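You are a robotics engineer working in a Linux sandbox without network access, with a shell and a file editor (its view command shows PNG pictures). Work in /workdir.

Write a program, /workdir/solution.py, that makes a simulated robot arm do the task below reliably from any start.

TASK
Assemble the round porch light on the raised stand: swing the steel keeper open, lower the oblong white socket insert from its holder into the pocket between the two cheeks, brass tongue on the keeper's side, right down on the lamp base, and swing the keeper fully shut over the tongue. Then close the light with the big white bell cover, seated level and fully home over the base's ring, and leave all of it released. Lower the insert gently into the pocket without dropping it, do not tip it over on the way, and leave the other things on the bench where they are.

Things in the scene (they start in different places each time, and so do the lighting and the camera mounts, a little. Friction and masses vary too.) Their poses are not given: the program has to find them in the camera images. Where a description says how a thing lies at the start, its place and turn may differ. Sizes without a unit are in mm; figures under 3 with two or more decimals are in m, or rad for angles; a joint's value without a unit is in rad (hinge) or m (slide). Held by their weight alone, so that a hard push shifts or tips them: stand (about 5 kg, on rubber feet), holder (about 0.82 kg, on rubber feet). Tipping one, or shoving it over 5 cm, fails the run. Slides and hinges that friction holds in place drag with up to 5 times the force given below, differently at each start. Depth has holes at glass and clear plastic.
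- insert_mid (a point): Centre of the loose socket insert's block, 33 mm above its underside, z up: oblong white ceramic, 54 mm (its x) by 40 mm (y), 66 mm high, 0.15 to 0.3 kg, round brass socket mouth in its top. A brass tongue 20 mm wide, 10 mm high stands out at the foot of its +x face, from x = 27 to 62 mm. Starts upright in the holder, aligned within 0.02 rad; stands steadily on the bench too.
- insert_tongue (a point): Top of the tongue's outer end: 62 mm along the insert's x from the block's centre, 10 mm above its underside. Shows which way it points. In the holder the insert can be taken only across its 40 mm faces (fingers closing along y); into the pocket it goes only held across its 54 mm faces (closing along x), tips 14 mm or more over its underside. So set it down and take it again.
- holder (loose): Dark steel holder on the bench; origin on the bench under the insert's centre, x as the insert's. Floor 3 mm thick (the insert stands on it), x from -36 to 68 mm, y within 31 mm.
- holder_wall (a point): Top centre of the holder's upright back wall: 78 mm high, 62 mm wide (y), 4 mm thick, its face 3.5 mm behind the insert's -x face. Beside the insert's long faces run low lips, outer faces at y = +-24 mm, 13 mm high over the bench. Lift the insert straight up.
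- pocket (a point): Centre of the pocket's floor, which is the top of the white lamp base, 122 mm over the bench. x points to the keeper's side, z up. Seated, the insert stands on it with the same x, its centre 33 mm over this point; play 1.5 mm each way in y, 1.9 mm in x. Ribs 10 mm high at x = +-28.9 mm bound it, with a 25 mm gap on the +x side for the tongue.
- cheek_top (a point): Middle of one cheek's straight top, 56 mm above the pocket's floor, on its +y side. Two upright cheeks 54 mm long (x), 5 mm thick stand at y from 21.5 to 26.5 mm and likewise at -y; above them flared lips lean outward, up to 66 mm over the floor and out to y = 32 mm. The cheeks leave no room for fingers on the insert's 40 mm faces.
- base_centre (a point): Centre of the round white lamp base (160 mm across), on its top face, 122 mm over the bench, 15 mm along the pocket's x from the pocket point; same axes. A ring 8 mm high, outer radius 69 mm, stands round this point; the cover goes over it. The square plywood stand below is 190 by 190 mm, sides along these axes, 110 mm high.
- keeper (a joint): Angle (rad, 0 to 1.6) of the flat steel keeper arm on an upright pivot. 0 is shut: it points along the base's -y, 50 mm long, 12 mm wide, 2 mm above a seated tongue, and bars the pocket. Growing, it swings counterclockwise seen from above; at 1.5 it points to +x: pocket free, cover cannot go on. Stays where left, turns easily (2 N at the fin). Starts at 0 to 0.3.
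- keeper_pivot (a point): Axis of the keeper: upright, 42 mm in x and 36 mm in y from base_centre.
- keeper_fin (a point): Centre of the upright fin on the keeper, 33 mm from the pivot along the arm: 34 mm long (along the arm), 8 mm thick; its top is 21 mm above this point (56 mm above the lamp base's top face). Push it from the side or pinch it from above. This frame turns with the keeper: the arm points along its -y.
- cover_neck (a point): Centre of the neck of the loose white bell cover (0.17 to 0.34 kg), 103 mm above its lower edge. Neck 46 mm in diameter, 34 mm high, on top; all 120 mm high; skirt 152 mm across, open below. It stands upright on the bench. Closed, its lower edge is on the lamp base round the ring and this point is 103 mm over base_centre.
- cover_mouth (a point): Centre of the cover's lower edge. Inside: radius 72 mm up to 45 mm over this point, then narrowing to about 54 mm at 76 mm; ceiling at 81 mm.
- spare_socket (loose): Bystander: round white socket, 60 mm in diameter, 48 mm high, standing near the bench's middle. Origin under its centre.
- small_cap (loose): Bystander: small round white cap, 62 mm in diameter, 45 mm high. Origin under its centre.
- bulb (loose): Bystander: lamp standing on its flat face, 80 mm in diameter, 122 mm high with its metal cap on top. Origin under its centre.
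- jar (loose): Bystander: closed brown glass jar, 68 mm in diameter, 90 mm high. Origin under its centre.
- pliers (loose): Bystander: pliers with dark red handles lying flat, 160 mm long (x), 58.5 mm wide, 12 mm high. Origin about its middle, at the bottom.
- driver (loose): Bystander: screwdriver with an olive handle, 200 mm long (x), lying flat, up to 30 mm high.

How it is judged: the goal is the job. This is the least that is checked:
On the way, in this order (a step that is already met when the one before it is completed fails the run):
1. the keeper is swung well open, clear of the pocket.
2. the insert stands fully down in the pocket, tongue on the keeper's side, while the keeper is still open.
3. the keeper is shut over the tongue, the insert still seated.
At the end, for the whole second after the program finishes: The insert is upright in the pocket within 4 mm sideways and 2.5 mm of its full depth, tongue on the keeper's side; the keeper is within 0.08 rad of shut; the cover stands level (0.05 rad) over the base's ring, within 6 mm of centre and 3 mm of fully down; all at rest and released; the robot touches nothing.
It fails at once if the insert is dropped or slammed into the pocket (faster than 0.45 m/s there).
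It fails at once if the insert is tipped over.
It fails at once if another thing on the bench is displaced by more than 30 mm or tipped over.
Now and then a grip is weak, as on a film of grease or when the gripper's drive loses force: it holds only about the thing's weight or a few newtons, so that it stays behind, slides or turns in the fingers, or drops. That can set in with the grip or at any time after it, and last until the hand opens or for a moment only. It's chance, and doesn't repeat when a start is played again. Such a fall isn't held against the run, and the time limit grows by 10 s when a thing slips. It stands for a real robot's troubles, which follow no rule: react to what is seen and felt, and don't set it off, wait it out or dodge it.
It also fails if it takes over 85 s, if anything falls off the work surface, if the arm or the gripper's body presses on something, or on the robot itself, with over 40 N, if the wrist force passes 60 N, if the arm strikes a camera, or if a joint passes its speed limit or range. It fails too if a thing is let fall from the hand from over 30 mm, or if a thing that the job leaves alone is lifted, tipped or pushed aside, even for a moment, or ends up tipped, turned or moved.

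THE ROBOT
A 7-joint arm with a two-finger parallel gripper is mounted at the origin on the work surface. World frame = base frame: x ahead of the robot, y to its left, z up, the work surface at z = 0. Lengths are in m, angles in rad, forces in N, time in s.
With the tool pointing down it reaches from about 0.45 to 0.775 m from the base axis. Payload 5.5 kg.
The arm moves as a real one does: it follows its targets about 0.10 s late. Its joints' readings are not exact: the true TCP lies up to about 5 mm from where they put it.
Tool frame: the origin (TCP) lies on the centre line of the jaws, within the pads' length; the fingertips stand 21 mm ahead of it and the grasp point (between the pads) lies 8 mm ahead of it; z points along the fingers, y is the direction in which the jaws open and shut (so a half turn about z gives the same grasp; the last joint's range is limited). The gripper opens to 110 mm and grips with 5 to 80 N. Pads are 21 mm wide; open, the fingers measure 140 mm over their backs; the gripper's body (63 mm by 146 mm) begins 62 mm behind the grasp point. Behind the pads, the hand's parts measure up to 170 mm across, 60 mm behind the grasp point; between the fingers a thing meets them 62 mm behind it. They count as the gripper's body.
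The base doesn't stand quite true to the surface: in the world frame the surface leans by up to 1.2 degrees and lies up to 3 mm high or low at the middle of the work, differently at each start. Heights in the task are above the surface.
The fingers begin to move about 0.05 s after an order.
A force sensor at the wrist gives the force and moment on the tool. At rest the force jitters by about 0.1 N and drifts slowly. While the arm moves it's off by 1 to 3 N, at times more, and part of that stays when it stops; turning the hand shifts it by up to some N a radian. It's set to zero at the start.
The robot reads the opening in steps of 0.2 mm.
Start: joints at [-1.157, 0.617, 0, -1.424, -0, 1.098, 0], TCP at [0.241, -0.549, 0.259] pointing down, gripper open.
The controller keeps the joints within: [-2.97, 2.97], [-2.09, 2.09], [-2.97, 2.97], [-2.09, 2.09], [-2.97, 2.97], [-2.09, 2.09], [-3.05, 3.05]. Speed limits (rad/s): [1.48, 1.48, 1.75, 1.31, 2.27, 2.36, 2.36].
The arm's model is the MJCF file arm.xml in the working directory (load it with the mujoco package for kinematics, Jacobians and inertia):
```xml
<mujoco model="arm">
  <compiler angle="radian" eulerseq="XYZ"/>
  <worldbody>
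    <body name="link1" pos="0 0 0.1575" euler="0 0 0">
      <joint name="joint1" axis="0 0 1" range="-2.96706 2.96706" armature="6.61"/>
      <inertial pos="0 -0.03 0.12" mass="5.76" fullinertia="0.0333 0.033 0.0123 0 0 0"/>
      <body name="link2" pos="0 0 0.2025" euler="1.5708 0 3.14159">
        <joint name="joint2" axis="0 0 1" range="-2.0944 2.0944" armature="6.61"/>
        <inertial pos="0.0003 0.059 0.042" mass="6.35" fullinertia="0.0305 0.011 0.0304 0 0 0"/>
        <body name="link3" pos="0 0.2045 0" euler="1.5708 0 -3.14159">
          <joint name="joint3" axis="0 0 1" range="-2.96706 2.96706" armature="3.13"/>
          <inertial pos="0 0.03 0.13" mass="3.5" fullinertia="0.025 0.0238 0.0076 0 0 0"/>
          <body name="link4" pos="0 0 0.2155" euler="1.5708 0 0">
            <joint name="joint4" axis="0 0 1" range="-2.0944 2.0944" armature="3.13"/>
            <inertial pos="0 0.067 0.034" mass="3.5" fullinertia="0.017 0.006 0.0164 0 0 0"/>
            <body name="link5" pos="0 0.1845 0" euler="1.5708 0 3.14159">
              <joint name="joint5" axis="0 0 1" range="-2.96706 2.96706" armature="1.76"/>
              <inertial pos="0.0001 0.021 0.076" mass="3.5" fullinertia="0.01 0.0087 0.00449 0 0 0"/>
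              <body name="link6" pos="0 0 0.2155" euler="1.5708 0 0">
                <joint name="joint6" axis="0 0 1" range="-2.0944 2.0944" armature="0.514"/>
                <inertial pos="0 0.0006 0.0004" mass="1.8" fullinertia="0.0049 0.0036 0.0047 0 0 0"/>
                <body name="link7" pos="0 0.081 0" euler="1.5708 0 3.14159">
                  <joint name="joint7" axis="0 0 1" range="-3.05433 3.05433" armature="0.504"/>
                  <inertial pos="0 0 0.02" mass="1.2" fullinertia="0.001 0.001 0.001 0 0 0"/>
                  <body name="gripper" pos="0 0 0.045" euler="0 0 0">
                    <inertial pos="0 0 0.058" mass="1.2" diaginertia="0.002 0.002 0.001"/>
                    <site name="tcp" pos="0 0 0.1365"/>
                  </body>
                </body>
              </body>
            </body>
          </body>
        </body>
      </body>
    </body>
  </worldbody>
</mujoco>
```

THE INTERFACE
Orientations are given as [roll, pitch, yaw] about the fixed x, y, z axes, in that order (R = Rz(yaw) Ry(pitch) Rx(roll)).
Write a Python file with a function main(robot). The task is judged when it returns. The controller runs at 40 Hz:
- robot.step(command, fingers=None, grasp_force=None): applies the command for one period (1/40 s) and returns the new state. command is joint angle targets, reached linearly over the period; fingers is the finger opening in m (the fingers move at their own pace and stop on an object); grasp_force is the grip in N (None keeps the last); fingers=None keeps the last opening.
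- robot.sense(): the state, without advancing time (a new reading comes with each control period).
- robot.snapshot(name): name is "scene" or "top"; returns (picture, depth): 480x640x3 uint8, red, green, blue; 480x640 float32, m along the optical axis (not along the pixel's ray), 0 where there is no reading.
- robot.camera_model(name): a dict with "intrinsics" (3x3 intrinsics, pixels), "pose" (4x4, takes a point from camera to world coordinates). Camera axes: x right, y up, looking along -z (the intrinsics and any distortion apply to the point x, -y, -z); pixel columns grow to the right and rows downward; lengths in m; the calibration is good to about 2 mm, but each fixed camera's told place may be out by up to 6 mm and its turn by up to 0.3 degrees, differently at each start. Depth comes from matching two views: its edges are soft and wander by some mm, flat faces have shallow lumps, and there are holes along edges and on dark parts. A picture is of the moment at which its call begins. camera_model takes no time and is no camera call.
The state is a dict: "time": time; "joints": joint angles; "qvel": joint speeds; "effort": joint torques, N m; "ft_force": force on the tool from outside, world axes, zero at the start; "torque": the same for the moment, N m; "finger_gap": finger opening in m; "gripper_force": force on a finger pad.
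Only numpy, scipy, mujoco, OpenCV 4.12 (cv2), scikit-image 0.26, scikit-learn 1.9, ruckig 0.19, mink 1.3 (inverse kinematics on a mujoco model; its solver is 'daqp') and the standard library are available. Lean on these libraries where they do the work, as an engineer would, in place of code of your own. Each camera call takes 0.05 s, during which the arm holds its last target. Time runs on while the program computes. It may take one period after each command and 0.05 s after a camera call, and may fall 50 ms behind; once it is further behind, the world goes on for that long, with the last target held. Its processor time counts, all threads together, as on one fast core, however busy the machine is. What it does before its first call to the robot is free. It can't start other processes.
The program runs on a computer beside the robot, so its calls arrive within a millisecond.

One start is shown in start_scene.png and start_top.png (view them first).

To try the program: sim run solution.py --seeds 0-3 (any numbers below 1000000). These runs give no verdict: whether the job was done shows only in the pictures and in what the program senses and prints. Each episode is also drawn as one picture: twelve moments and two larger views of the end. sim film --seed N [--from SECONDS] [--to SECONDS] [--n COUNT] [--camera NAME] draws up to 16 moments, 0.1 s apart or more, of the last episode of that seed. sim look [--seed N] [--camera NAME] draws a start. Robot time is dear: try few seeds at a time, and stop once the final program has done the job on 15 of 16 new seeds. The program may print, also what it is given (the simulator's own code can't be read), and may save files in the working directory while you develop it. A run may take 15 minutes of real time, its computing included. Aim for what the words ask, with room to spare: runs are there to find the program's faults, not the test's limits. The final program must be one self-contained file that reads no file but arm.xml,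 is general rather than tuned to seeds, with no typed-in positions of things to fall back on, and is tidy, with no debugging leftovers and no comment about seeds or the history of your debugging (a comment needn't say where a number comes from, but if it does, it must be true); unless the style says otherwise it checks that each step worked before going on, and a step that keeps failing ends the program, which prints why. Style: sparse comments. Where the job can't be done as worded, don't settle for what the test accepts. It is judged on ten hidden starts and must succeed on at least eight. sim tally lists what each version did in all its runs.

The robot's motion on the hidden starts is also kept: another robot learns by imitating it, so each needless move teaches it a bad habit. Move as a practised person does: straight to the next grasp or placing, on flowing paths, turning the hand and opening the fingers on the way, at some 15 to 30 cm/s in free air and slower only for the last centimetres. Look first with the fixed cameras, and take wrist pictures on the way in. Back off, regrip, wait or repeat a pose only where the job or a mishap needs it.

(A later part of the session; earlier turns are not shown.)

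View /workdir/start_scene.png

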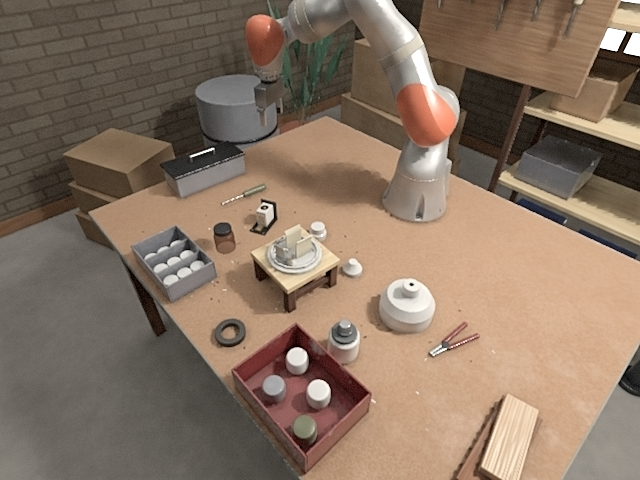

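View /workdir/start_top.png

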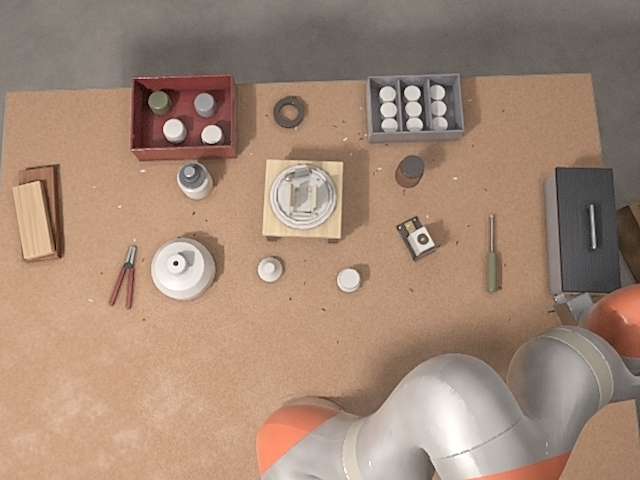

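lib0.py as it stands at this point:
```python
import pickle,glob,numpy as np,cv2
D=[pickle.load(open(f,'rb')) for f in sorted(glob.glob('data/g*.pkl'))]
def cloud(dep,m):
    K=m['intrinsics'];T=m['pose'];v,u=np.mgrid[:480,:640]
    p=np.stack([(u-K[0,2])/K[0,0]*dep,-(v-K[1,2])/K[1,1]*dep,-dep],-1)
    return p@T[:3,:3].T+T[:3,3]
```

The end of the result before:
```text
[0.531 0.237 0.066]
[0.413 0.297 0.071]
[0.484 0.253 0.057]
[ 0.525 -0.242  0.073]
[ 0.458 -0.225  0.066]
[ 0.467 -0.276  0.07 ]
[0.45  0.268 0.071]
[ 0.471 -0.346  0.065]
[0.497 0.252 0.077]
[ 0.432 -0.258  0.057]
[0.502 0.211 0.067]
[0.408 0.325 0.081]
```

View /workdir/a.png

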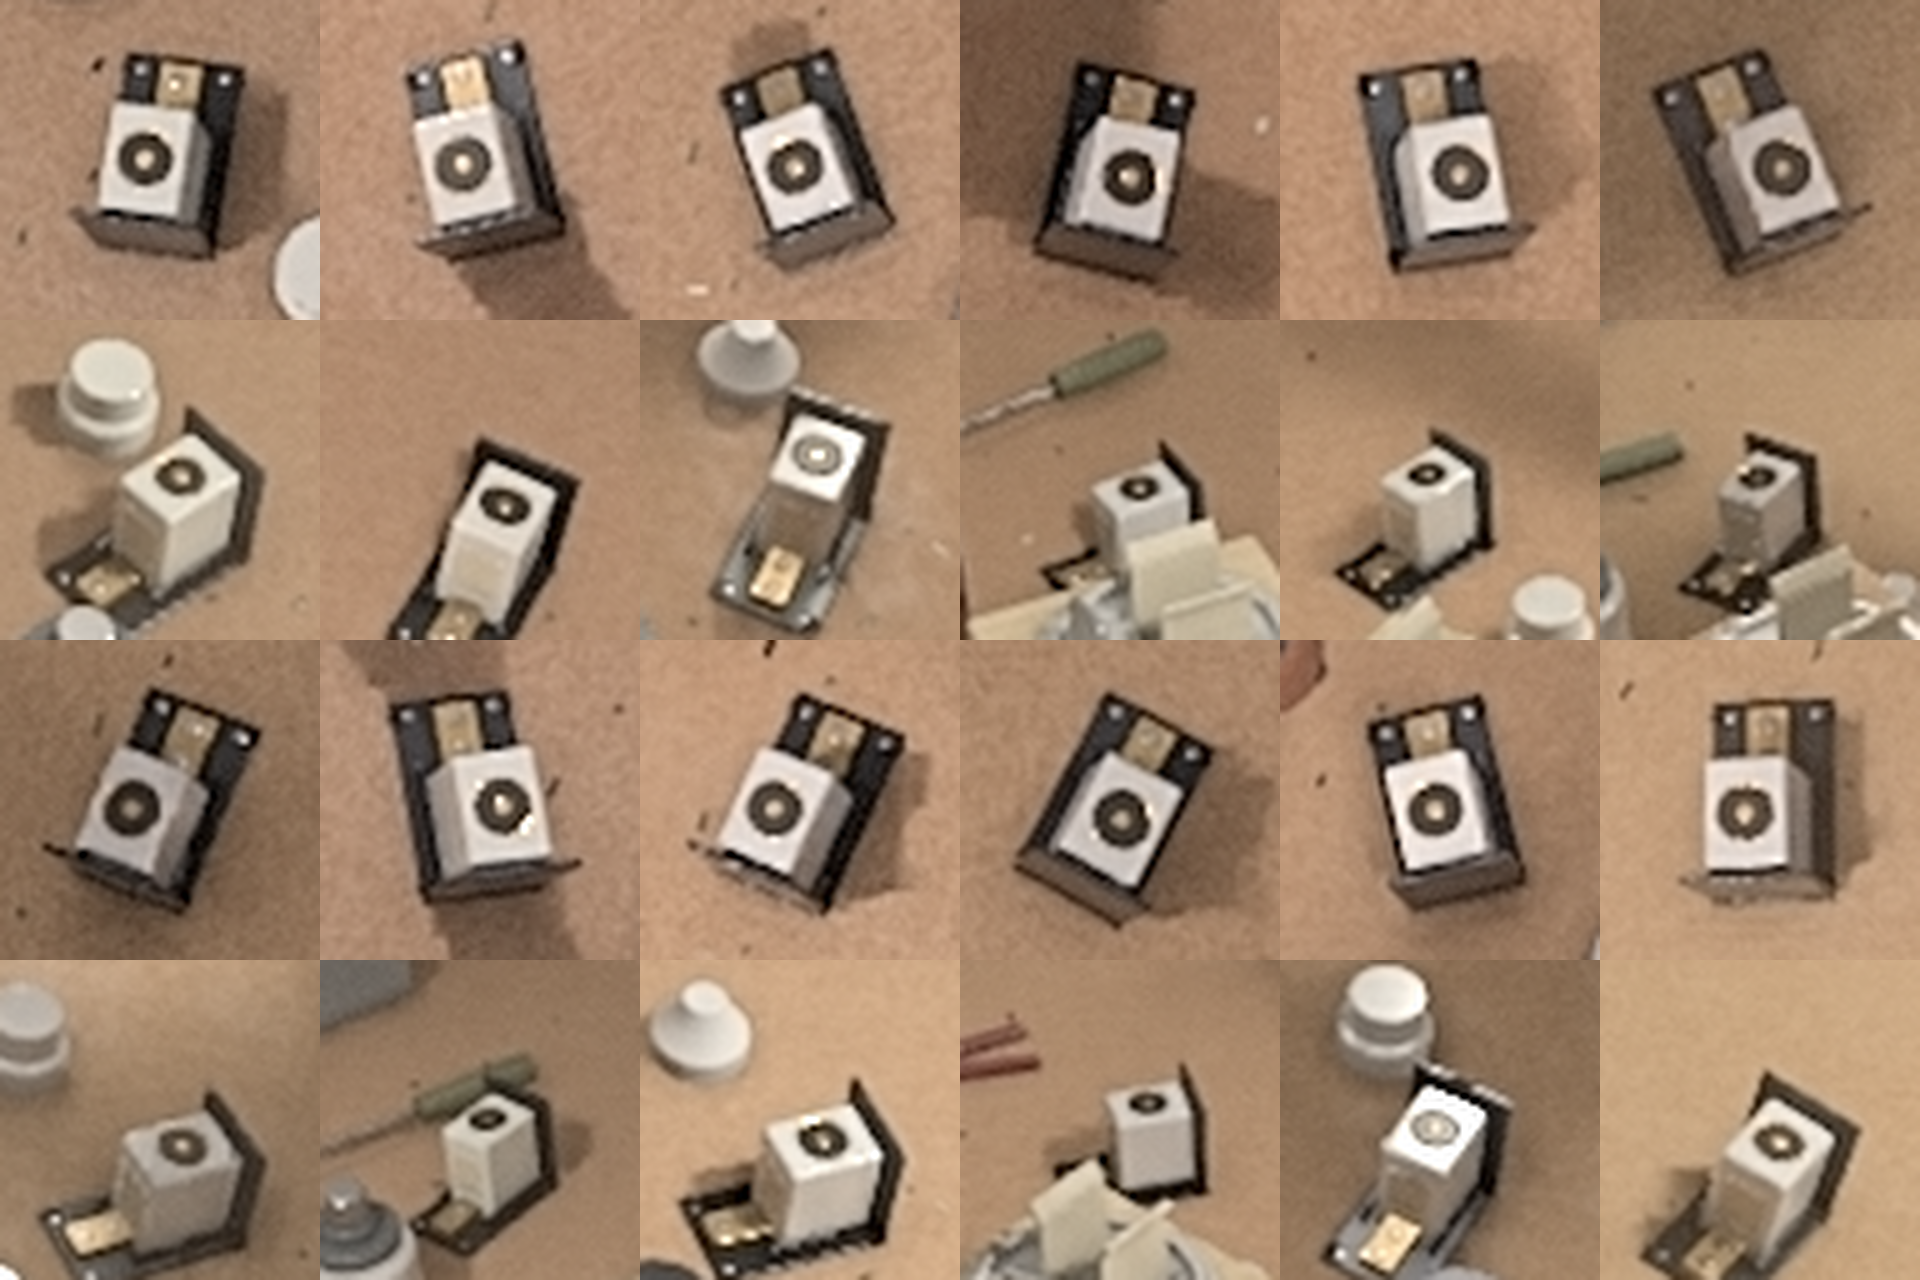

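```bash
cd /workdir; cat > p_head.py <<'E'
"""Assemble the porch light: open the keeper, seat the insert, shut the keeper, put on the cover.

The cameras give poses to some millimetres; pinching the keeper ties them to the arm by touch.
Poses are (x, y, z, yaw) in the bench frame, whose z = 0 is the work surface.
"""
import cv2
import mink
import mujoco
import numpy as np
from scipy import ndimage
from scipy.optimize import least_squares
from scipy.spatial.transform import Rotation

DT = 1 / 40
STAND_TOP, BASE_TOP, BASE_RADIUS = 0.110, 0.122, 0.080
POCKET = np.array([-0.015, 0.0])
PIVOT = np.array([0.042, 0.036])
FIN_RADIUS, FIN_TOP, FIN_THICK = 0.033, BASE_TOP + 0.056, 0.008
INSERT_LONG, INSERT_WIDE, INSERT_HIGH = 0.054, 0.040, 0.066
HOLDER_FLOOR, HOLDER_WALL = 0.003, 0.078
COVER_RADIUS, COVER_HIGH, NECK_WIDE = 0.076, 0.120, 0.046


class Failure(Exception):
    pass


def unit(angle):
    return np.array([np.cos(angle), np.sin(angle)])


def turn(xy, angle):
    c, s = unit(angle)
    return np.asarray(xy) @ np.array([[c, s], [-s, c]])


def wrap(angle, period=2 * np.pi):
    return (angle + period / 2) % period - period / 2


def placed(points, pose):
    return np.c_[turn(points[:, :2], pose[3]), points[:, 2]] + pose[:3]


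def rigid(rotvec, shift, about=(0, 0, 0)):
    T = np.eye(4)
    T[:3, :3] = Rotation.from_rotvec(rotvec).as_matrix()
    T[:3, 3] = np.add(about, shift) - T[:3, :3] @ about
    return T


def apply(T, points):
    return points @ T[:3, :3].T + T[:3, 3]


E
cat > p_vis.py <<'E'
# ---------------------------------------------------------------- vision

CELL = 0.002
GRID_X, GRID_Y = np.meshgrid(np.arange(0.10, 0.90, CELL), np.arange(-0.62, 0.62, CELL), indexing="ij")
GRID = np.dstack([GRID_X, GRID_Y])


def disc(radius):
    size = 2 * int(round(radius / CELL)) + 1
    return cv2.getStructuringElement(cv2.MORPH_ELLIPSE, (size, size))


def circle(radius, z, count=60):
    return np.c_[radius * unit(np.linspace(0, 2 * np.pi, count, endpoint=False)).T, np.full(count, z)]


def outline(corners, z, step=0.004):
    """Points along a polyline, short of its corners, and their tangents."""
    points, tangents = [], []
    for a, b in zip(np.array(corners[:-1]), np.array(corners[1:])):
        length = np.linalg.norm(b - a)
        for s in np.linspace(step, length - step, max(2, int(length / step))):
            points.append([*(a + (b - a) * s / length), z])
            tangents.append([*((b - a) / length), 0])
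    return np.array(points), np.array(tangents)


def rectangle(x, y, z):
    return outline([(x, y), (-x, y), (-x, -y), (x, -y), (x, y)], z)


def patch(x0, x1, y0, y1, z):
    x, y = np.meshgrid(np.linspace(x0, x1, 6), np.linspace(y0, y1, 5))
    return np.c_[x.ravel(), y.ravel(), np.full(x.size, z)]


class View:
    """One picture, with the pose of its camera."""

    def __init__(self, picture, depth, intrinsics, pose):
        self.K, self.pose, self.depth = intrinsics, pose, depth
        self.colour = cv2.GaussianBlur(picture.astype(np.float32), (0, 0), 0.6)
        self.bright = self.colour.mean(2)
        # Bench and plywood are warm, in shadow too; ceramic and steel are not.
        self.warm = (self.colour[..., 0] - self.colour[..., 2]) / (self.bright + 10)

    def cloud(self, stride=1):
        v, u = np.mgrid[:480:stride, :640:stride]
        d = self.depth[::stride, ::stride]
        rays = np.dstack([(u - self.K[0, 2]) / self.K[0, 0], (self.K[1, 2] - v) / self.K[1, 1], -np.ones(d.shape)])
        return apply(self.pose, rays[d > 0] * d[d > 0, None])

    def project(self, points):
        p = (points - self.pose[:3, 3]) @ self.pose[:3, :3]
        return p[..., :2] / p[..., 2:] * [-self.K[0, 0], self.K[1, 1]] + self.K[:2, 2]

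    @staticmethod
    def sample(image, pixels):
        grid = pixels.astype(np.float32).reshape(-1, pixels.shape[-2], 2)
        values = cv2.remap(image, grid, None, cv2.INTER_CUBIC, borderMode=cv2.BORDER_REPLICATE)
        return values.reshape(pixels.shape[:-1] + image.shape[2:])

    def at(self, image, points):
        return self.sample(image, self.project(points))

    def bench_plane(self):
        """Coefficients of z = a x + b y + c."""
        p = self.cloud(3)
        p = p[(abs(p[:, 0] - 0.5) < 0.3) & (abs(p[:, 1]) < 0.55)]
        A, plane = np.c_[p[:, :2], np.ones(len(p))], np.zeros(3)
        for band in (0.03, 0.015, 0.01, 0.008, 0.008):
            near = abs(p[:, 2] - A @ plane) < band
            plane = np.linalg.lstsq(A[near], p[near, 2], rcond=None)[0]
        return plane

    def heights(self):
        p = self.cloud()
        cells = np.round((p[:, :2] - GRID[0, 0]) / CELL).astype(int)
        inside = np.all((cells >= 0) & (cells < GRID_X.shape), axis=1) & (p[:, 2] < 0.22)
        top = np.zeros(GRID_X.shape, np.float32)
        np.maximum.at(top, tuple(cells[inside].T), p[inside, 2])
        return cv2.medianBlur(cv2.morphologyEx(top, cv2.MORPH_CLOSE, np.ones((3, 3))), 5)

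    def silhouette(self, rings, pose):
        """Points and tangents, in the object's frame, of the outline of a stack of rings."""
        points = np.vstack([circle(*ring) for ring in rings])
        hull = cv2.convexHull(self.project(placed(points, pose)).astype(np.float32), returnPoints=False).ravel()
        points = points[hull]
        return points, np.c_[-points[:, 1], points[:, 0], np.zeros(len(points))]

    def fit(self, image, edges, pose, free, reach=(4, 2.5, 1.5)):
        """Move a pose along the rows of `free` until its edges lie on the image's.

        Returns the pose and the share of edge points that found an edge.
        """
        points, tangents = edges
        pose, free = np.array(pose, float), np.array(free, float)
        for span in reach:
            pixels = self.project(placed(points, pose))
            along = self.project(placed(points + 1e-3 * tangents, pose)) - pixels
            normals = along[:, ::-1] * [1, -1] / np.linalg.norm(along, axis=1, keepdims=True)
            offsets = np.arange(-span - 0.5, span + 0.6, 0.125)
            profile = self.sample(image, pixels[:, None] + offsets[:, None] * normals[:, None])
            slope = np.linalg.norm(np.atleast_3d(profile[:, 8:] - profile[:, :-8]), axis=2)
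            found = pixels + offsets[4:-4][slope.argmax(1), None] * normals
            weight = np.minimum(1, slope.max(1) / (np.median(slope.max(1)) + 1e-6))

            def misfit(step):
                return ((self.project(placed(points, pose + step @ free)) - found) * normals).sum(1)

            step = least_squares(lambda s: weight * misfit(s), np.zeros(len(free)), loss="cauchy",
                                 f_scale=span / 4, x_scale="jac", max_nfev=8).x
            share = np.mean(abs(misfit(step)) < 0.7)
            pose = pose + step @ free
        return pose, share


SLIDE, SLIDE_TURN = np.eye(4)[:2], np.eye(4)[[0, 1, 3]]


def blobs(mask):
    count, labels = cv2.connectedComponents(mask.astype(np.uint8))
    return [labels == k for k in range(1, count)]


def find_stand(view, heights):
    raised = cv2.morphologyEx((heights > 0.09).astype(np.uint8), cv2.MORPH_CLOSE, disc(0.008))
    best = None
    for blob in blobs(cv2.morphologyEx(raised, cv2.MORPH_OPEN, disc(0.045))):
        centre, size, degrees = cv2.minAreaRect(GRID[blob].astype(np.float32))
        error = abs(np.array(size) - 0.19).sum() + abs(np.median(heights[blob]) - 0.118)
        if best is None or error < best[0]:
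            best = error, np.array([*centre, 0, np.radians(degrees)])
    if best is None or best[0] > 0.09:
        raise Failure("the stand is not in sight")
    return fit_stand(view, best[1])


def fit_stand(view, pose):
    rings = [(BASE_RADIUS, STAND_TOP), (BASE_RADIUS, BASE_TOP)]
    pose, _ = view.fit(view.warm, view.silhouette(rings, pose), pose, SLIDE, (6, 4, 2))
    square, _ = view.fit(view.colour, rectangle(0.095, 0.095, STAND_TOP), pose, SLIDE_TURN, (6, 4, 2.5, 1.5))
    return np.r_[pose[:3], square[3]]


def face_keeper(stand, views):
    """Of the square's four turns, the one at which the cheeks and the fin stand where they should."""
    tall = np.vstack([patch(-0.040, 0.010, y, y, 0) for y in (-0.027, 0.027)] + [patch(0.042, 0.050, -0.01, 0.018, 0)])
    high = np.vstack([view.cloud() for view in views])
    high = high[(abs(high[:, 2] - BASE_TOP - 0.045) < 0.025) & (np.linalg.norm(high[:, :2] - stand[:2], axis=1) < 0.08)]
    turns = [stand + [0, 0, 0, k * np.pi / 2] for k in range(4)]
    apart = [np.linalg.norm(high[:, None, :2] - placed(tall, pose)[:, :2], axis=2) for pose in turns]
    return turns[np.argmin([d.min(0).mean() + d.min(1).mean() for d in apart])]


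def fit_cover(view, pose, free=SLIDE):
    rings = [(COVER_RADIUS, 0), (COVER_RADIUS, 0.045)]
    pose, _ = view.fit(view.warm, view.silhouette(rings, pose), pose, free, (6, 3))
    return view.fit(view.warm, view.silhouette(rings, pose), pose, free, (2,))


def find_cover(view, heights, stand):
    radius = np.linalg.norm(np.mgrid[-45:46, -45:46], axis=0) * CELL
    shape = np.interp(radius, [0.018, 0.028, 0.057, 0.072, 0.082], [0.12, 0.085, 0.078, 0.045, 0]).astype(np.float32)
    cost = cv2.matchTemplate(np.pad(heights, 45), shape, cv2.TM_SQDIFF, mask=(radius < 0.088).astype(np.float32))
    cost[np.linalg.norm(GRID - stand[:2], axis=2) < 0.14] = np.inf
    cell = np.unravel_index(cost.argmin(), cost.shape)
    pose, share = fit_cover(view, np.r_[GRID[cell], 0, 0])
    if cost[cell] > 0.02 ** 2 * (radius < 0.088).sum() or share < 0.5:
        raise Failure("the cover is not in sight, upright on the bench")
    return pose


def find_insert(view, heights, floor):
    """The insert's pose up to a half turn, from its white top with the dark mouth."""
    top = floor + INSERT_HIGH
    white = view.bright * np.clip(1 - view.warm / 0.45, 0, 1)
    flat = view.at(white, np.dstack([GRID, np.full(GRID_X.shape, top)]))
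    window = np.moveaxis(np.mgrid[-20:21, -20:21], 0, 2) * CELL
    possible = cv2.dilate((abs(heights - top) < 0.018).astype(np.uint8), disc(0.006)) > 0
    ring = np.linalg.norm(window, axis=2)
    mouth = ((ring > 0.006) & (ring < 0.012)) * -1.0 + ((ring > 0.016) & (ring < 0.020))
    contrast = cv2.filter2D(flat, -1, (mouth / np.where(mouth > 0, (mouth > 0).sum(), (mouth < 0).sum())))
    peaks = possible & (contrast == cv2.dilate(contrast, disc(0.02)))
    peaks[:26], peaks[-26:], peaks[:, :26], peaks[:, -26:] = False, False, False, False
    best = (0, None)
    for i, j in np.argwhere(peaks)[np.argsort(-contrast[peaks])[:8]]:
        for yaw in np.arange(0, np.pi, 0.1):
            face = np.all(abs(turn(window, -yaw)) < [INSERT_LONG / 2, INSERT_WIDE / 2], axis=2) & (ring > 0.014)
            score = cv2.matchTemplate(flat[i - 25:i + 26, j - 25:j + 26], face.astype(np.float32), cv2.TM_CCOEFF_NORMED)
            if score.max() > best[0]:
                shift = np.array(np.unravel_index(score.argmax(), score.shape)) - 5
                best = score.max(), np.r_[GRID[i, j] + shift * CELL, floor, yaw]
    if best[0] < 0.55:
        raise Failure("the insert is not in sight, upright")
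    return fit_insert(view, best[1])[0]


def fit_insert(view, pose, free=SLIDE_TURN, reach=(2, 1.5, 1.2)):
    points, tangents = rectangle(INSERT_LONG / 2, INSERT_WIDE / 2, INSERT_HIGH)
    return view.fit(view.colour, (points, tangents), pose, free, reach)


def face_tongue(view, insert):
    """The half turn at which the holder's steel floor shows on both sides of the tongue, refined on that floor."""
    steel = np.vstack([patch(0.045, 0.064, 0.014, 0.028, 0), patch(0.045, 0.064, -0.028, -0.014, 0)])
    turns = [insert, insert + [0, 0, 0, np.pi]]
    insert = min(turns, key=lambda pose: view.at(view.warm, placed(steel, pose)).mean())
    edges = [rectangle(INSERT_LONG / 2, INSERT_WIDE / 2, INSERT_HIGH),
             outline([(0.04, 0.01), (0.062, 0.01), (0.062, -0.01), (0.04, -0.01)], 0.01)]
    return view.fit(view.colour, [np.vstack(part) for part in zip(*edges)], insert, SLIDE_TURN, (2, 1.5, 1.2))[0]


def plane_frame(plane):
    normal = np.array([-plane[0], -plane[1], 1]) / np.linalg.norm([plane[0], plane[1], 1])
    return rigid(np.cross([0, 0, 1], normal), [0, 0, plane[2]])


class Cameras:
    """Both cameras, brought to agree on the bench and the stand."""

    def __init__(self, robot):
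        self.robot = robot
        self.models = {name: robot.camera_model(name) for name in ("top", "scene")}
        self.poses = {name: model["pose"] for name, model in self.models.items()}

    def look(self, name):
        return View(*self.robot.snapshot(name), self.models[name]["intrinsics"], self.poses[name])

    def survey(self):
        """Returns the bench frame in the world, the top view, its height map and the stand's pose."""
        top, scene = views = self.look("top"), self.look("scene")
        frames = [plane_frame(view.bench_plane()) for view in views]
        for view, frame in zip(views, frames):
            view.pose = np.linalg.inv(frame) @ view.pose
        stand = find_stand(top, top.heights())
        seen = fit_stand(scene, fit_stand(scene, stand))
        scene.pose = rigid([0, 0, 0], np.r_[stand[:2] - seen[:2], 0]) @ scene.pose
        stand = face_keeper(stand, views)

        def strain(x):
            """How far each camera would be from its told pose if the bench frame were moved by x."""
            bench = rigid(x[:3], x[3:], stand[:3]) @ frames[0]
            terms = [(apply(bench, np.array([0.55, 0, 0]))[2:]) / 0.002]
            for view, model in zip(views, self.models.values()):
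                true, told = bench @ view.pose, model["pose"]
                terms += [(true[:3, 3] - told[:3, 3]) / 0.003,
                          Rotation.from_matrix(true[:3, :3] @ told[:3, :3].T).as_rotvec() / 0.0022]
            return np.concatenate(terms)

        x = least_squares(strain, np.zeros(6), method="lm").x
        self.poses = {"top": top.pose, "scene": scene.pose}
        self.dbg = (x, strain(x), stand - seen, scene)
        return rigid(x[:3], x[3:], stand[:3]) @ frames[0], top, top.heights(), stand


E
cat > tv.py <<'E'
import time,sys
exec(open('p_head.py').read()+open('p_vis.py').read())
from lib0 import D
np.set_printoptions(precision=1,suppress=True,linewidth=200)
cv2.setNumThreads(1)
class R:
    def __init__(s,d,k): s.d=d;s.k=k
    def camera_model(s,n): return s.d[n+'_m']
    def snapshot(s,n): return s.d[n][s.k]
def crop(v,c,pts,w=50,S=320):
    u0,v0=(v.project(c)-w).astype(int);f=S/(2*w)
    im=cv2.resize(v.colour[v0:v0+2*w,u0:u0+2*w,::-1].clip(0,255).astype('u1'),(S,S),interpolation=cv2.INTER_CUBIC)
    for p in v.project(pts): cv2.circle(im,tuple(((p-[u0,v0]+.5)*f).astype(int).tolist()),1,(0,0,255),-1)
    return im
ims=[]
for d in D:
  for k in (0,1):
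    t=time.process_time();c=Cameras(R(d,k));B,top,h,st=c.survey();t1=time.process_time()
    cov=find_cover(top,h,st);t2=time.process_time();i0=find_insert(top,h,.003);ins=face_tongue(top,i0);t3=time.process_time()
    sc=c.dbg[3];cs,sh=fit_cover(sc,cov);i2,sh2=fit_insert(sc,ins)
    print('%.2f %.2f %.2f'%(t1-t,t2-t1,t3-t2),'st',st[[0,1]]*1e3,round(wrap(st[3])*1e3),'cov',cov[:2]*1e3,'ins',ins[:2]*1e3,round(wrap(ins[3])*1e3),round(wrap(ins[3]-i0[3],np.pi)*1e3),'x',c.dbg[0][3:]*1e3,'chi %.1f'%(c.dbg[1]**2).sum(),'d',c.dbg[2][:2]*1e3,round(wrap(c.dbg[2][3],np.pi/2)*1e3),'dc',(cs-cov)[:2]*1e3,round(sh,2),'di',(i2-ins)[[0,1,3]]*1e3)
  sp=np.vstack([rectangle(.095,.095,.11)[0],circle(.08,.122),[[.042,.036,.14]],outline([(-.042,.032),(.012,.032)],.188)[0],outline([(-.042,-.032),(.012,-.032)],.188)[0]])
  cp=np.vstack([circle(.076,0),circle(.076,.045),circle(.023,.12,20)])
  ip=np.vstack([rectangle(.027,.02,.066)[0],outline([(0.04, 0.01), (0.062, 0.01), (0.062, -0.01), (0.04, -0.01)], 0.01)[0]])
  ims.append(np.hstack([crop(v,p[:3]+[0,0,z],placed(m,p),w) for v in(top,sc) for p,m,z,w in((st,sp,.12,55),(cov,cp,.05,42),(ins,ip,.04,28))]))
cv2.imwrite('a.png',np.vstack(ims[:6]));cv2.imwrite('b.png',np.vstack(ims[6:]))
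E
OMP_NUM_THREADS=1 OPENBLAS_NUM_THREADS=1 python tv.py
```

View /workdir/a.png

```text
0.30 0.03 0.12 st [619.8 -73.3] -296 cov [ 444.7 -279.7] ins [531.5 245.5] -114 -2 x [-0.6  1.4  2.6] chi 13.2 d [4.1 0.2] -6 dc [-1.   0.2] 0.47 di [5.7 3.1 9.2]
0.25 0.03 0.12 st [619.6 -73.5] -296 cov [ 444.6 -279.4] ins [531.5 245.4] -114 0 x [-0.6  1.7  2.5] chi 14.5 d [ 4. -0.] -6 dc [-0.7 -0.1] 0.47 di [ 5.7  3.  16. ]
0.27 0.03 0.11 st [624.8 -13.3] 52 cov [ 398.3 -273.6] ins [413.  306.8] 276 -2 x [2.8 5.5 1.1] chi 7.9 d [-2.8 -7.9] -1 dc [2.8 3.2] 0.71 di [4.3 0.5 0.3]
0.24 0.03 0.11 st [624.9 -13.2] 51 cov [ 398.5 -273.5] ins [413.3 306.7] 279 0 x [1.9 5.  0.2] chi 3.3 d [-2.1 -7.4] 1 dc [3.1 3.5] 0.68 di [5.1 1.3 4.3]
0.23 0.03 0.12 st [660.4  40.1] -253 cov [ 444.1 -283.8] ins [479.3 254.7] 356 6 x [-4.2 -4.8  3.7] chi 12.1 d [8.7 9.2] -3 dc [-1.6 -2. ] 0.53 di [ 2.9  6.3 11.5]
0.23 0.03 0.11 st [660.4  40.3] -254 cov [ 444.3 -283.8] ins [479.4 254.8] 355 13 x [-4.4 -5.2  3.7] chi 10.3 d [8.9 9.5] -3 dc [-1.3 -1.6] 0.63 di [ 2.8  6.4 11.9]
0.25 0.03 0.11 st [633.1 -51.5] -248 cov [534.5 283.9] ins [ 519.2 -244.9] -142 -16 x [-6.9 -0.7 -3.8] chi 6.3 d [10.7  0.7] 1 dc [-2.7 -0.2] 0.53 di [ 4.9  4.5 15.6]
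0.24 0.03 0.12 st [633.2 -51.6] -247 cov [534.6 283.9] ins [ 519.  -244.9] -144 -16 x [-6.6 -0.4 -3.6] chi 6.4 d [10.5  0.2] 1 dc [-2.9 -0.6] 0.58 di [ 4.8  4.1 18.6]
0.23 0.03 0.11 st [641.5  17.4] 272 cov [489.1 281.9] ins [ 450.6 -231.5] 54 -6 x [ -2.1 -12.8  -0.8] chi 20.2 d [ 0.4 18.7] 0 dc [-5.2  3.4] 0.6 di [  3.7   5.  -43.2]
0.24 0.03 0.12 st [641.5  17.4] 271 cov [489.1 281.6] ins [ 450.5 -231.4] 54 -14 x [ -1.6 -12.6  -0.3] chi 19.9 d [ 0.1 18.6] 0 dc [-5.8  3.7] 0.6 di [  3.8   5.7 -55.8]
0.23 0.03 0.12 st [600.4 -41.4] -71 cov [426.2 270.1] ins [ 462.7 -284.7] 341 1 x [-2.2 -4.5 -1. ] chi 17.1 d [3.3 8.9] -2 dc [-2.2  1.9] 0.47 di [  5.    6.2 -13.8]
0.24 0.03 0.11 st [600.3 -41.4] -71 cov [426.2 270. ] ins [ 462.6 -284.7] 342 -3 x [-1.9 -4.5 -1. ] chi 20.5 d [3.  8.8] -2 dc [-3.3  1.6] 0.47 di [  4.    5.6 -15.4]
0.23 0.03 0.11 st [591.4  47.3] 167 cov [ 481.1 -341. ] ins [445.6 281.1] -366 5 x [-0.2 -6.2 -5.9] chi 16.1 d [-1.4  8.5] -4 dc [-0.6 -3.2] 0.39 di [  4.3   9.1 -12.7]
0.24 0.03 0.11 st [591.6  47.1] 167 cov [ 481.3 -341. ] ins [445.8 281. ] -363 5 x [-0.1 -5.8 -5.9] chi 13.6 d [-1.5  8.1] -3 dc [ 0.7 -0. ] 0.47 di [  4.    8.6 -19.1]
0.23 0.03 0.11 st [629.4 -11.6] -163 cov [467.5 316.1] ins [ 470.5 -353.2] 217 -7 x [-4.1  0.6 -4.2] chi 4.0 d [ 6.3 -0.7] 4 dc [2.1 2.7] 0.55 di [  0.8   4.4 -39.8]
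0.29 0.04 0.13 st [629.7 -11.5] -163 cov [467.6 316.2] ins [ 470.6 -353.1] 216 -9 x [-4.6  0.5 -5. ] chi 6.9 d [ 6.7 -0.6] 2 dc [2.2 2.9] 0.55 di [  1.    4.3 -16.9]
0.23 0.03 0.11 st [622.8  52.3] -131 cov [ 476.7 -228.6] ins [494.2 266.3] -429 -4 x [-1.4 -4.8 -3.3] chi 4.1 d [1.1 7.3] -6 dc [-0.2 -3.2] 0.44 di [ 2.8  6.2 10. ]
0.23 0.03 0.11 st [622.9  52.2] -132 cov [ 476.7 -228.7] ins [494.3 266.3] -432 -7 x [-1.4 -4.4 -3. ] chi 3.2 d [1.1 6.9] -7 dc [ 0.1 -3.3] 0.45 di [ 2.8  5.7 11.3]
0.22 0.03 0.11 st [611.1 -72.8] 164 cov [528.  281.8] ins [ 421.6 -256. ] -431 -16 x [-7.4 -2.7  0.6] chi 10.9 d [12.8  4.8] -2 dc [-1.4  2.2] 0.65 di [ 6.3  8.  -1.9]
0.23 0.03 0.12 st [611.2 -73. ] 164 cov [528.1 281.9] ins [ 421.5 -256. ] -428 -20 x [-6.9 -2.3  1.2] chi 17.7 d [12.5  4.5] -3 dc [-1.7  1.8] 0.66 di [  6.3   7.8 -20. ]
0.24 0.03 0.12 st [609.1 -48.8] -283 cov [ 402.9 -257.1] ins [499.4 214.7] 250 0 x [-0.6 -8.9  2.7] chi 11.0 d [-0.3 14.1] -4 dc [-7.4 -9.9] 0.35 di [ 2.9  6.2 16.6]
0.25 0.03 0.12 st [609.2 -48.6] -283 cov [ 402.9 -257.1] ins [499.5 214.7] 252 2 x [-1.  -9.1  2.5] chi 13.7 d [ 0.  14.3] -4 dc [ -8.2 -10.6] 0.32 di [ 3.2  6.7 24.3]
0.25 0.03 0.12 st [647.    8.9] -209 cov [ 519.1 -224.7] ins [401.1 332.9] 116 5 x [ 1.9 -1.3 -5.3] chi 8.6 d [-3.6  2. ] 1 dc [-5.6 -6.2] 0.37 di [ 4.2  7.4 -4.7]
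0.23 0.03 0.12 st [647.4   8.9] -210 cov [ 519.2 -224.8] ins [401.  332.9] 118 6 x [ 1.9 -1.2 -4.9] chi 9.3 d [-3.2  2. ] 1 dc [-5.1 -5.8] 0.32 di [4.9 7.4 1.8]
```

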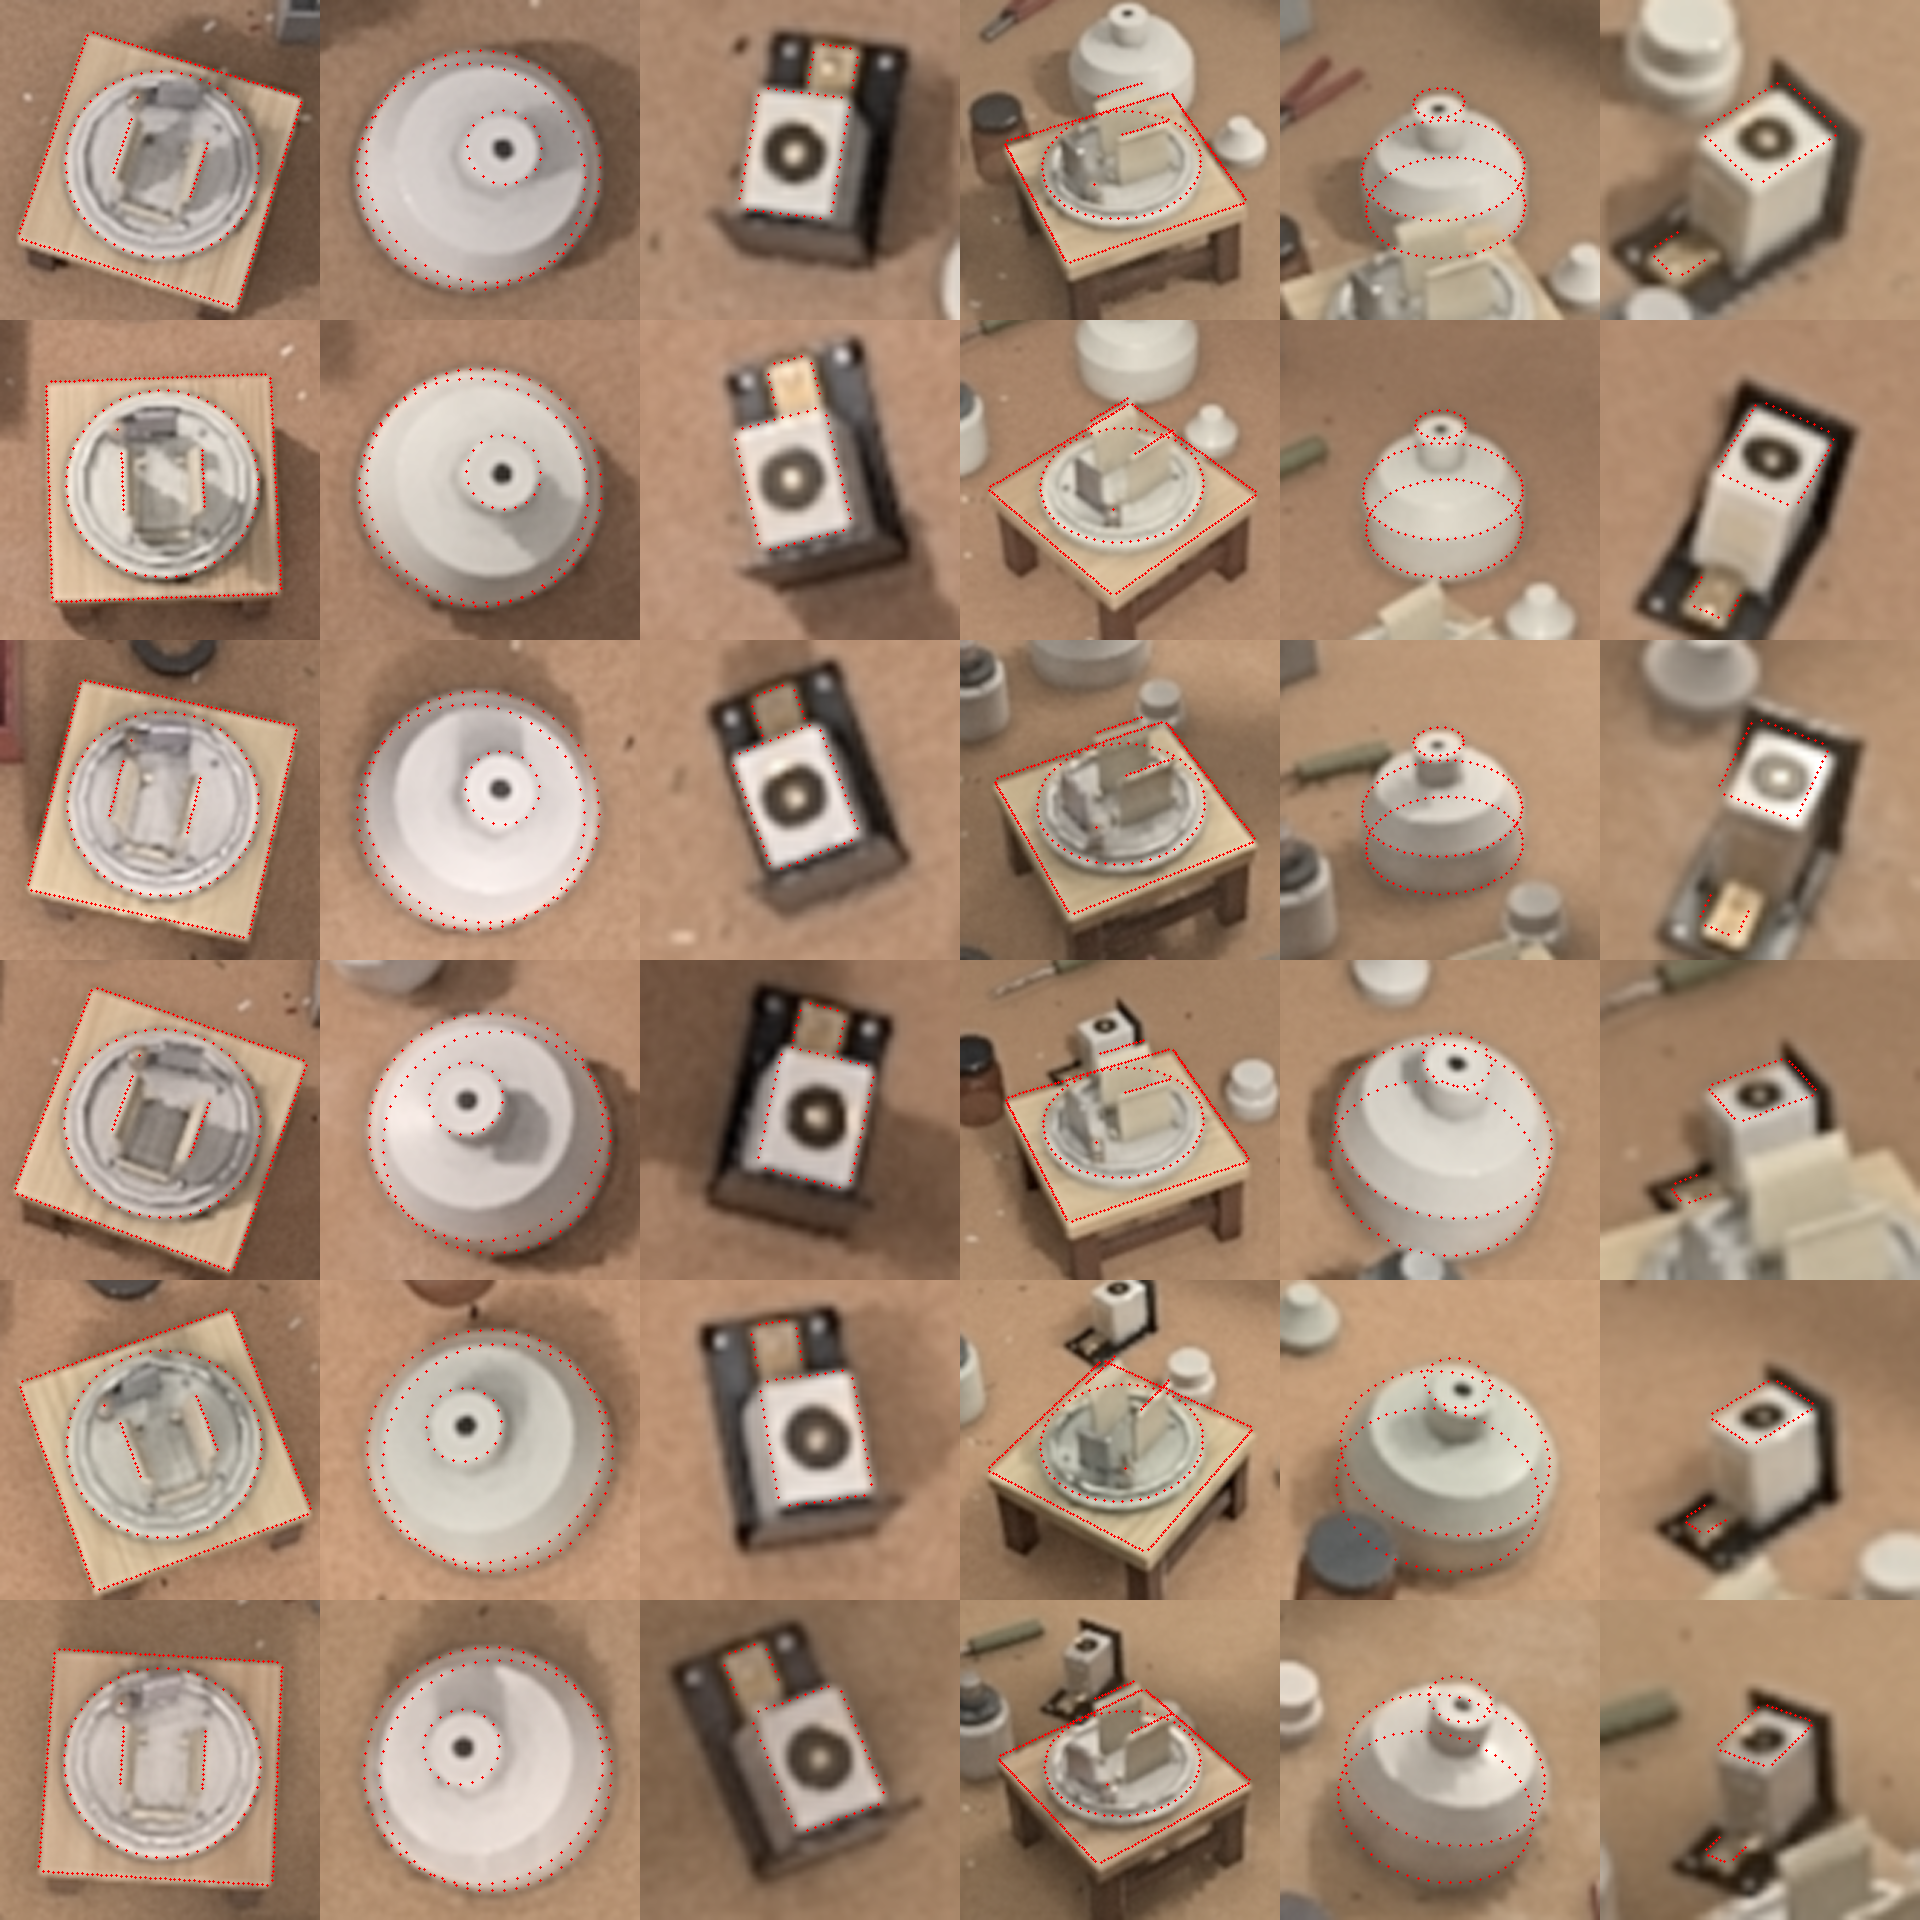

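```bash
cd /workdir; cat > tv2.py <<'E'
exec(open('tv.py').read().split('ims=[]')[0])
out=[]
for d in D:
    c=Cameras(R(d,0));B,top,h,st=c.survey();sc=c.dbg[3]
    ins=face_tongue(top,find_insert(top,h,.003));cov=find_cover(top,h,st)
    i2,_=fit_insert(sc,ins+[.004,.006,0,0])
    r=[(i2-ins)[:2]]
    for v in (top,sc):
        sq,sh=v.fit(v.colour, rectangle(0.095, 0.095, STAND_TOP), st, SLIDE_TURN, (4, 2.5, 1.5));r.append((sq-st)[:2])
        ri,sh=v.fit(v.colour, v.silhouette([(0.08,.11),(.08,.122)],st), st, SLIDE, (3, 2, 1.5));r.append((ri-st)[:2])
        p=v.project(cov[:3]+[0,0,.12]);u,w=np.round(p).astype(int);b=v.bright[w-5:w+6,u-5:u+6];j,i=np.unravel_index(b[2:-2,2:-2].argmin(),(7,7));j+=2;i+=2
        bb=b[j-2:j+3,i-2:i+3];m=np.clip(np.median(b)-20-bb,0,None);cy,cx=ndimage.center_of_mass(m);q=np.array([u-5+i-2+cx,w-5+j-2+cy])
        s=least_squares(lambda s:v.project(cov[:3]+[*s,.12])-q,[0,0]).x;r.append(s)
    out.append(np.concatenate(r)*1e3);print(out[-1])
print(np.mean(out,0));print(np.std(out,0))
E
OMP_NUM_THREADS=1 python tv2.py
```

```text
[ 5.7  3.1 -3.9  1.   1.  -0.1 -0.7  0.7  5.9  5.8 -1.9 -2.1  6.8  8. ]
[ 4.5  0.5 -1.   0.6  1.1  0.2 -0.4  0.4  4.4 14.4 -2.8 -3.5  5.2  6.6]
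[ 2.9  6.4 -1.8  0.   1.8  0.3 -0.9  0.1  5.   6.2 -1.2 -1.7  4.4  3.1]
[ 4.8  4.5 -1.6  0.7  2.2  0.  -1.7 -1.7  5.6  6.  -1.5 -3.2  3.1  3.2]
[ 3.6  5.4 -2.1  0.2  2.1  0.3 -0.7 -0.7  2.8 15.2 -0.9 -1.2  2.7  6.4]
[ 4.8  6.  -2.5  0.3  1.1 -0.2 -0.1 -0.1  5.   7.6 -1.6 -1.6  3.8  4.7]
[  4.    9.1  -2.2  -0.7   1.5  -0.1  -0.5   1.9   5.3   7.   -1.4  -1.1 -19.1 -14.4]
[ 0.8  4.5 -1.1  0.2  2.1  0.  -1.3 -0.7  7.6  5.1 -2.2 -2.8  3.5  4.1]
[ 2.8  6.1 -2.3  0.5  2.3  0.5  0.3  0.1  6.1 16.9 -1.7 -2.   4.8  1.2]
[ 6.5  8.2 -1.9  0.3  2.2 -0.4 -0.4 -1.4  3.6 18.1 -1.  -1.9  3.6  4.1]
[ 2.9  6.3 -1.7  0.3  1.4 -0.1  0.7  1.2  5.4  7.1 -1.4 -1.6  5.1  5.2]
[ 4.3  7.3 -2.8  0.9  2.7  0.6 -0.   0.9  4.9  6.5 -2.  -2.4  3.6  5.1]
[ 4.   5.6 -2.1  0.4  1.8  0.1 -0.5  0.1  5.1  9.7 -1.6 -2.1  2.3  3.1]
[1.4 2.2 0.7 0.4 0.5 0.3 0.6 1.  1.2 4.7 0.5 0.7 6.5 5.6]
```

```bash
cd /workdir; python - <<'E'
s=open('p_vis.py').read()
a=s.index('    square, _ = view.fit');b=s.index('def face_keeper')
s=s[:a]+'''    points, tangents = rectangle(0.095, 0.095, STAND_TOP)
    pose[3] = view.fit(view.colour, (points, tangents), pose, SLIDE_TURN, (6, 4))[0][3]
    # Where the plywood's side shows, there are two edges close together; those sides are left out.
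    sight = view.pose[:3, 3] - placed(points, pose)
    single = (turn(tangents[:, :2], pose[3] - np.pi / 2) * sight[:, :2]).sum(1) < 0.08 * sight[:, 2]
    return view.fit(view.colour, (points[single], tangents[single]), pose, SLIDE_TURN)[0]


'''+s[b:]
s=s.replace("fit_stand(scene, fit_stand(scene, stand))","fit_stand(scene, stand)")
open('p_vis.py','w').write(s)
E
OMP_NUM_THREADS=1 python tv2.py; OMP_NUM_THREADS=1 python tv.py | cut -d x -f 2 | awk 'NR%2'
```

```text
[-1.3 -1.2 -2.7  0.9  2.  -0.3 -0.7  0.7  3.9 14.7 -8.1 -7.5 -0.6  3.2]
[-3.3 -0.6  0.2  0.   2.4 -0.4 -0.4  0.4 -1.3  9.6 -8.2 -8.2 -1.6  2.5]
[-2.9 -0.1 -0.6  0.1  3.   0.4 -0.9  0.1  0.4 -0.1 -6.  -8.  -1.3 -3.3]
[-2.1  0.1  0.   0.   3.9 -0.8 -1.7 -1.7  3.9 14.3 -6.7 -8.  -3.8 -1.2]
[-2.7 -0.3  0.2  0.1  4.4  0.1 -0.7 -0.7 -1.2  8.6 -4.8 -8.  -3.5 -0.2]
[-1.3 -0.9 -0.7  0.   2.9 -0.4 -0.1 -0.1  0.6  0.8 -6.  -8.5 -2.5 -1.8]
[-2.4  0.9 -0.7 -0.2  3.   0.4 -0.5  1.9  0.1 -0.8 -6.7 -9.  -1.6 -2. ]
[-4.7 -2.1  0.5 -0.1  3.7 -0.2 -1.3 -0.7  6.  10.8 -6.  -9.3 -2.1 -2.1]
[-4.3  1.3 -0.1 -0.   4.4  0.   0.3  0.1  1.1 11.5 -6.8 -7.5 -2.4 -3.7]
[-1.2  0.2 -0.1 -0.   4.1 -0.7 -0.4 -1.4 -2.  10.1 -6.5 -9.7 -3.9 -3.6]
[-3.6  0.5 -0.  -0.   2.9 -0.4  0.7  1.2  0.3  1.  -6.4 -7.7 -1.5 -0.6]
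[-4.8  6.  -0.9  0.1  4.6 -0.2 -0.   0.9 -0.9 -0.1 -7.6 -8.9 -3.9 -0.7]
[-2.9  0.3 -0.4  0.1  3.5 -0.2 -0.5  0.1  0.9  6.7 -6.7 -8.4 -2.4 -1.1]
[1.3 1.9 0.8 0.3 0.8 0.4 0.6 1.  2.3 5.8 0.9 0.7 1.1 2.1]
 [3.6 4.4 2.5] chi 10.2 d [-3.2 -4.8] -9 dc [-7.4 -3.5] 0.52 di [-1.5 -1.8 14.5]
 [6.8 7.9 1.1] chi 11.0 d [ -9.6 -12. ] -7 dc [-4.3 -0.9] 0.71 di [ -3.4  -1.  160.8]
 [-0.7 -1.1  3.6] chi 4.2 d [3.  2.8] -1 dc [-7.5 -8.5] 0.55 di [-2.8 -0.2 15. ]
 [-2.8  1.9 -3.8] chi 2.5 d [ 3.8 -3.7] -4 dc [-9.4 -4.5] 0.56 di [-2.1 -0.   9.9]
 [ 1.6 -8.9 -0.8] chi 16.8 d [-5.8 12. ] 2 dc [-11.3  -3.3] 0.58 di [ -2.5  -1.4 -50.5]
 [ 1.5 -0.8 -1.1] chi 7.7 d [-2.9  2.4] 6 dc [-9.2 -4.9] 0.48 di [ -1.4  -0.6 -20.7]
 [ 3.9 -1.4 -6. ] chi 18.8 d [-8.1  0.3] 3 dc [ -6.4 -10.4] 0.42 di [ -2.5   0.9 -14.8]
 [-0.7  4.3 -4.2] chi 6.0 d [ 0.7 -6.9] 10 dc [-3.5 -3.3] 0.56 di [ -4.9  -2.  -28.8]
 [ 2.8 -1.9 -3.3] chi 9.0 d [-6.1  2.4] -7 dc [-7.2 -7.8] 0.44 di [-4.3  1.3 11.8]
 [-3.   1.7  0.4] chi 1.6 d [ 5.4 -2.9] 1 dc [-8.9 -5.7] 0.68 di [-1.1  0.1 -1.9]
 [ 3.4 -5.5  2.6] chi 8.2 d [-7.   8.2] -4 dc [-13.8 -15.3] 0.37 di [-3.8  0.5 20.6]
 [ 6.5  2.1 -5.4] chi 13.1 d [-11.3  -3.9] 7 dc [-13.9 -12.8] 0.35 di [-3.3  1.4 -1.2]
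```

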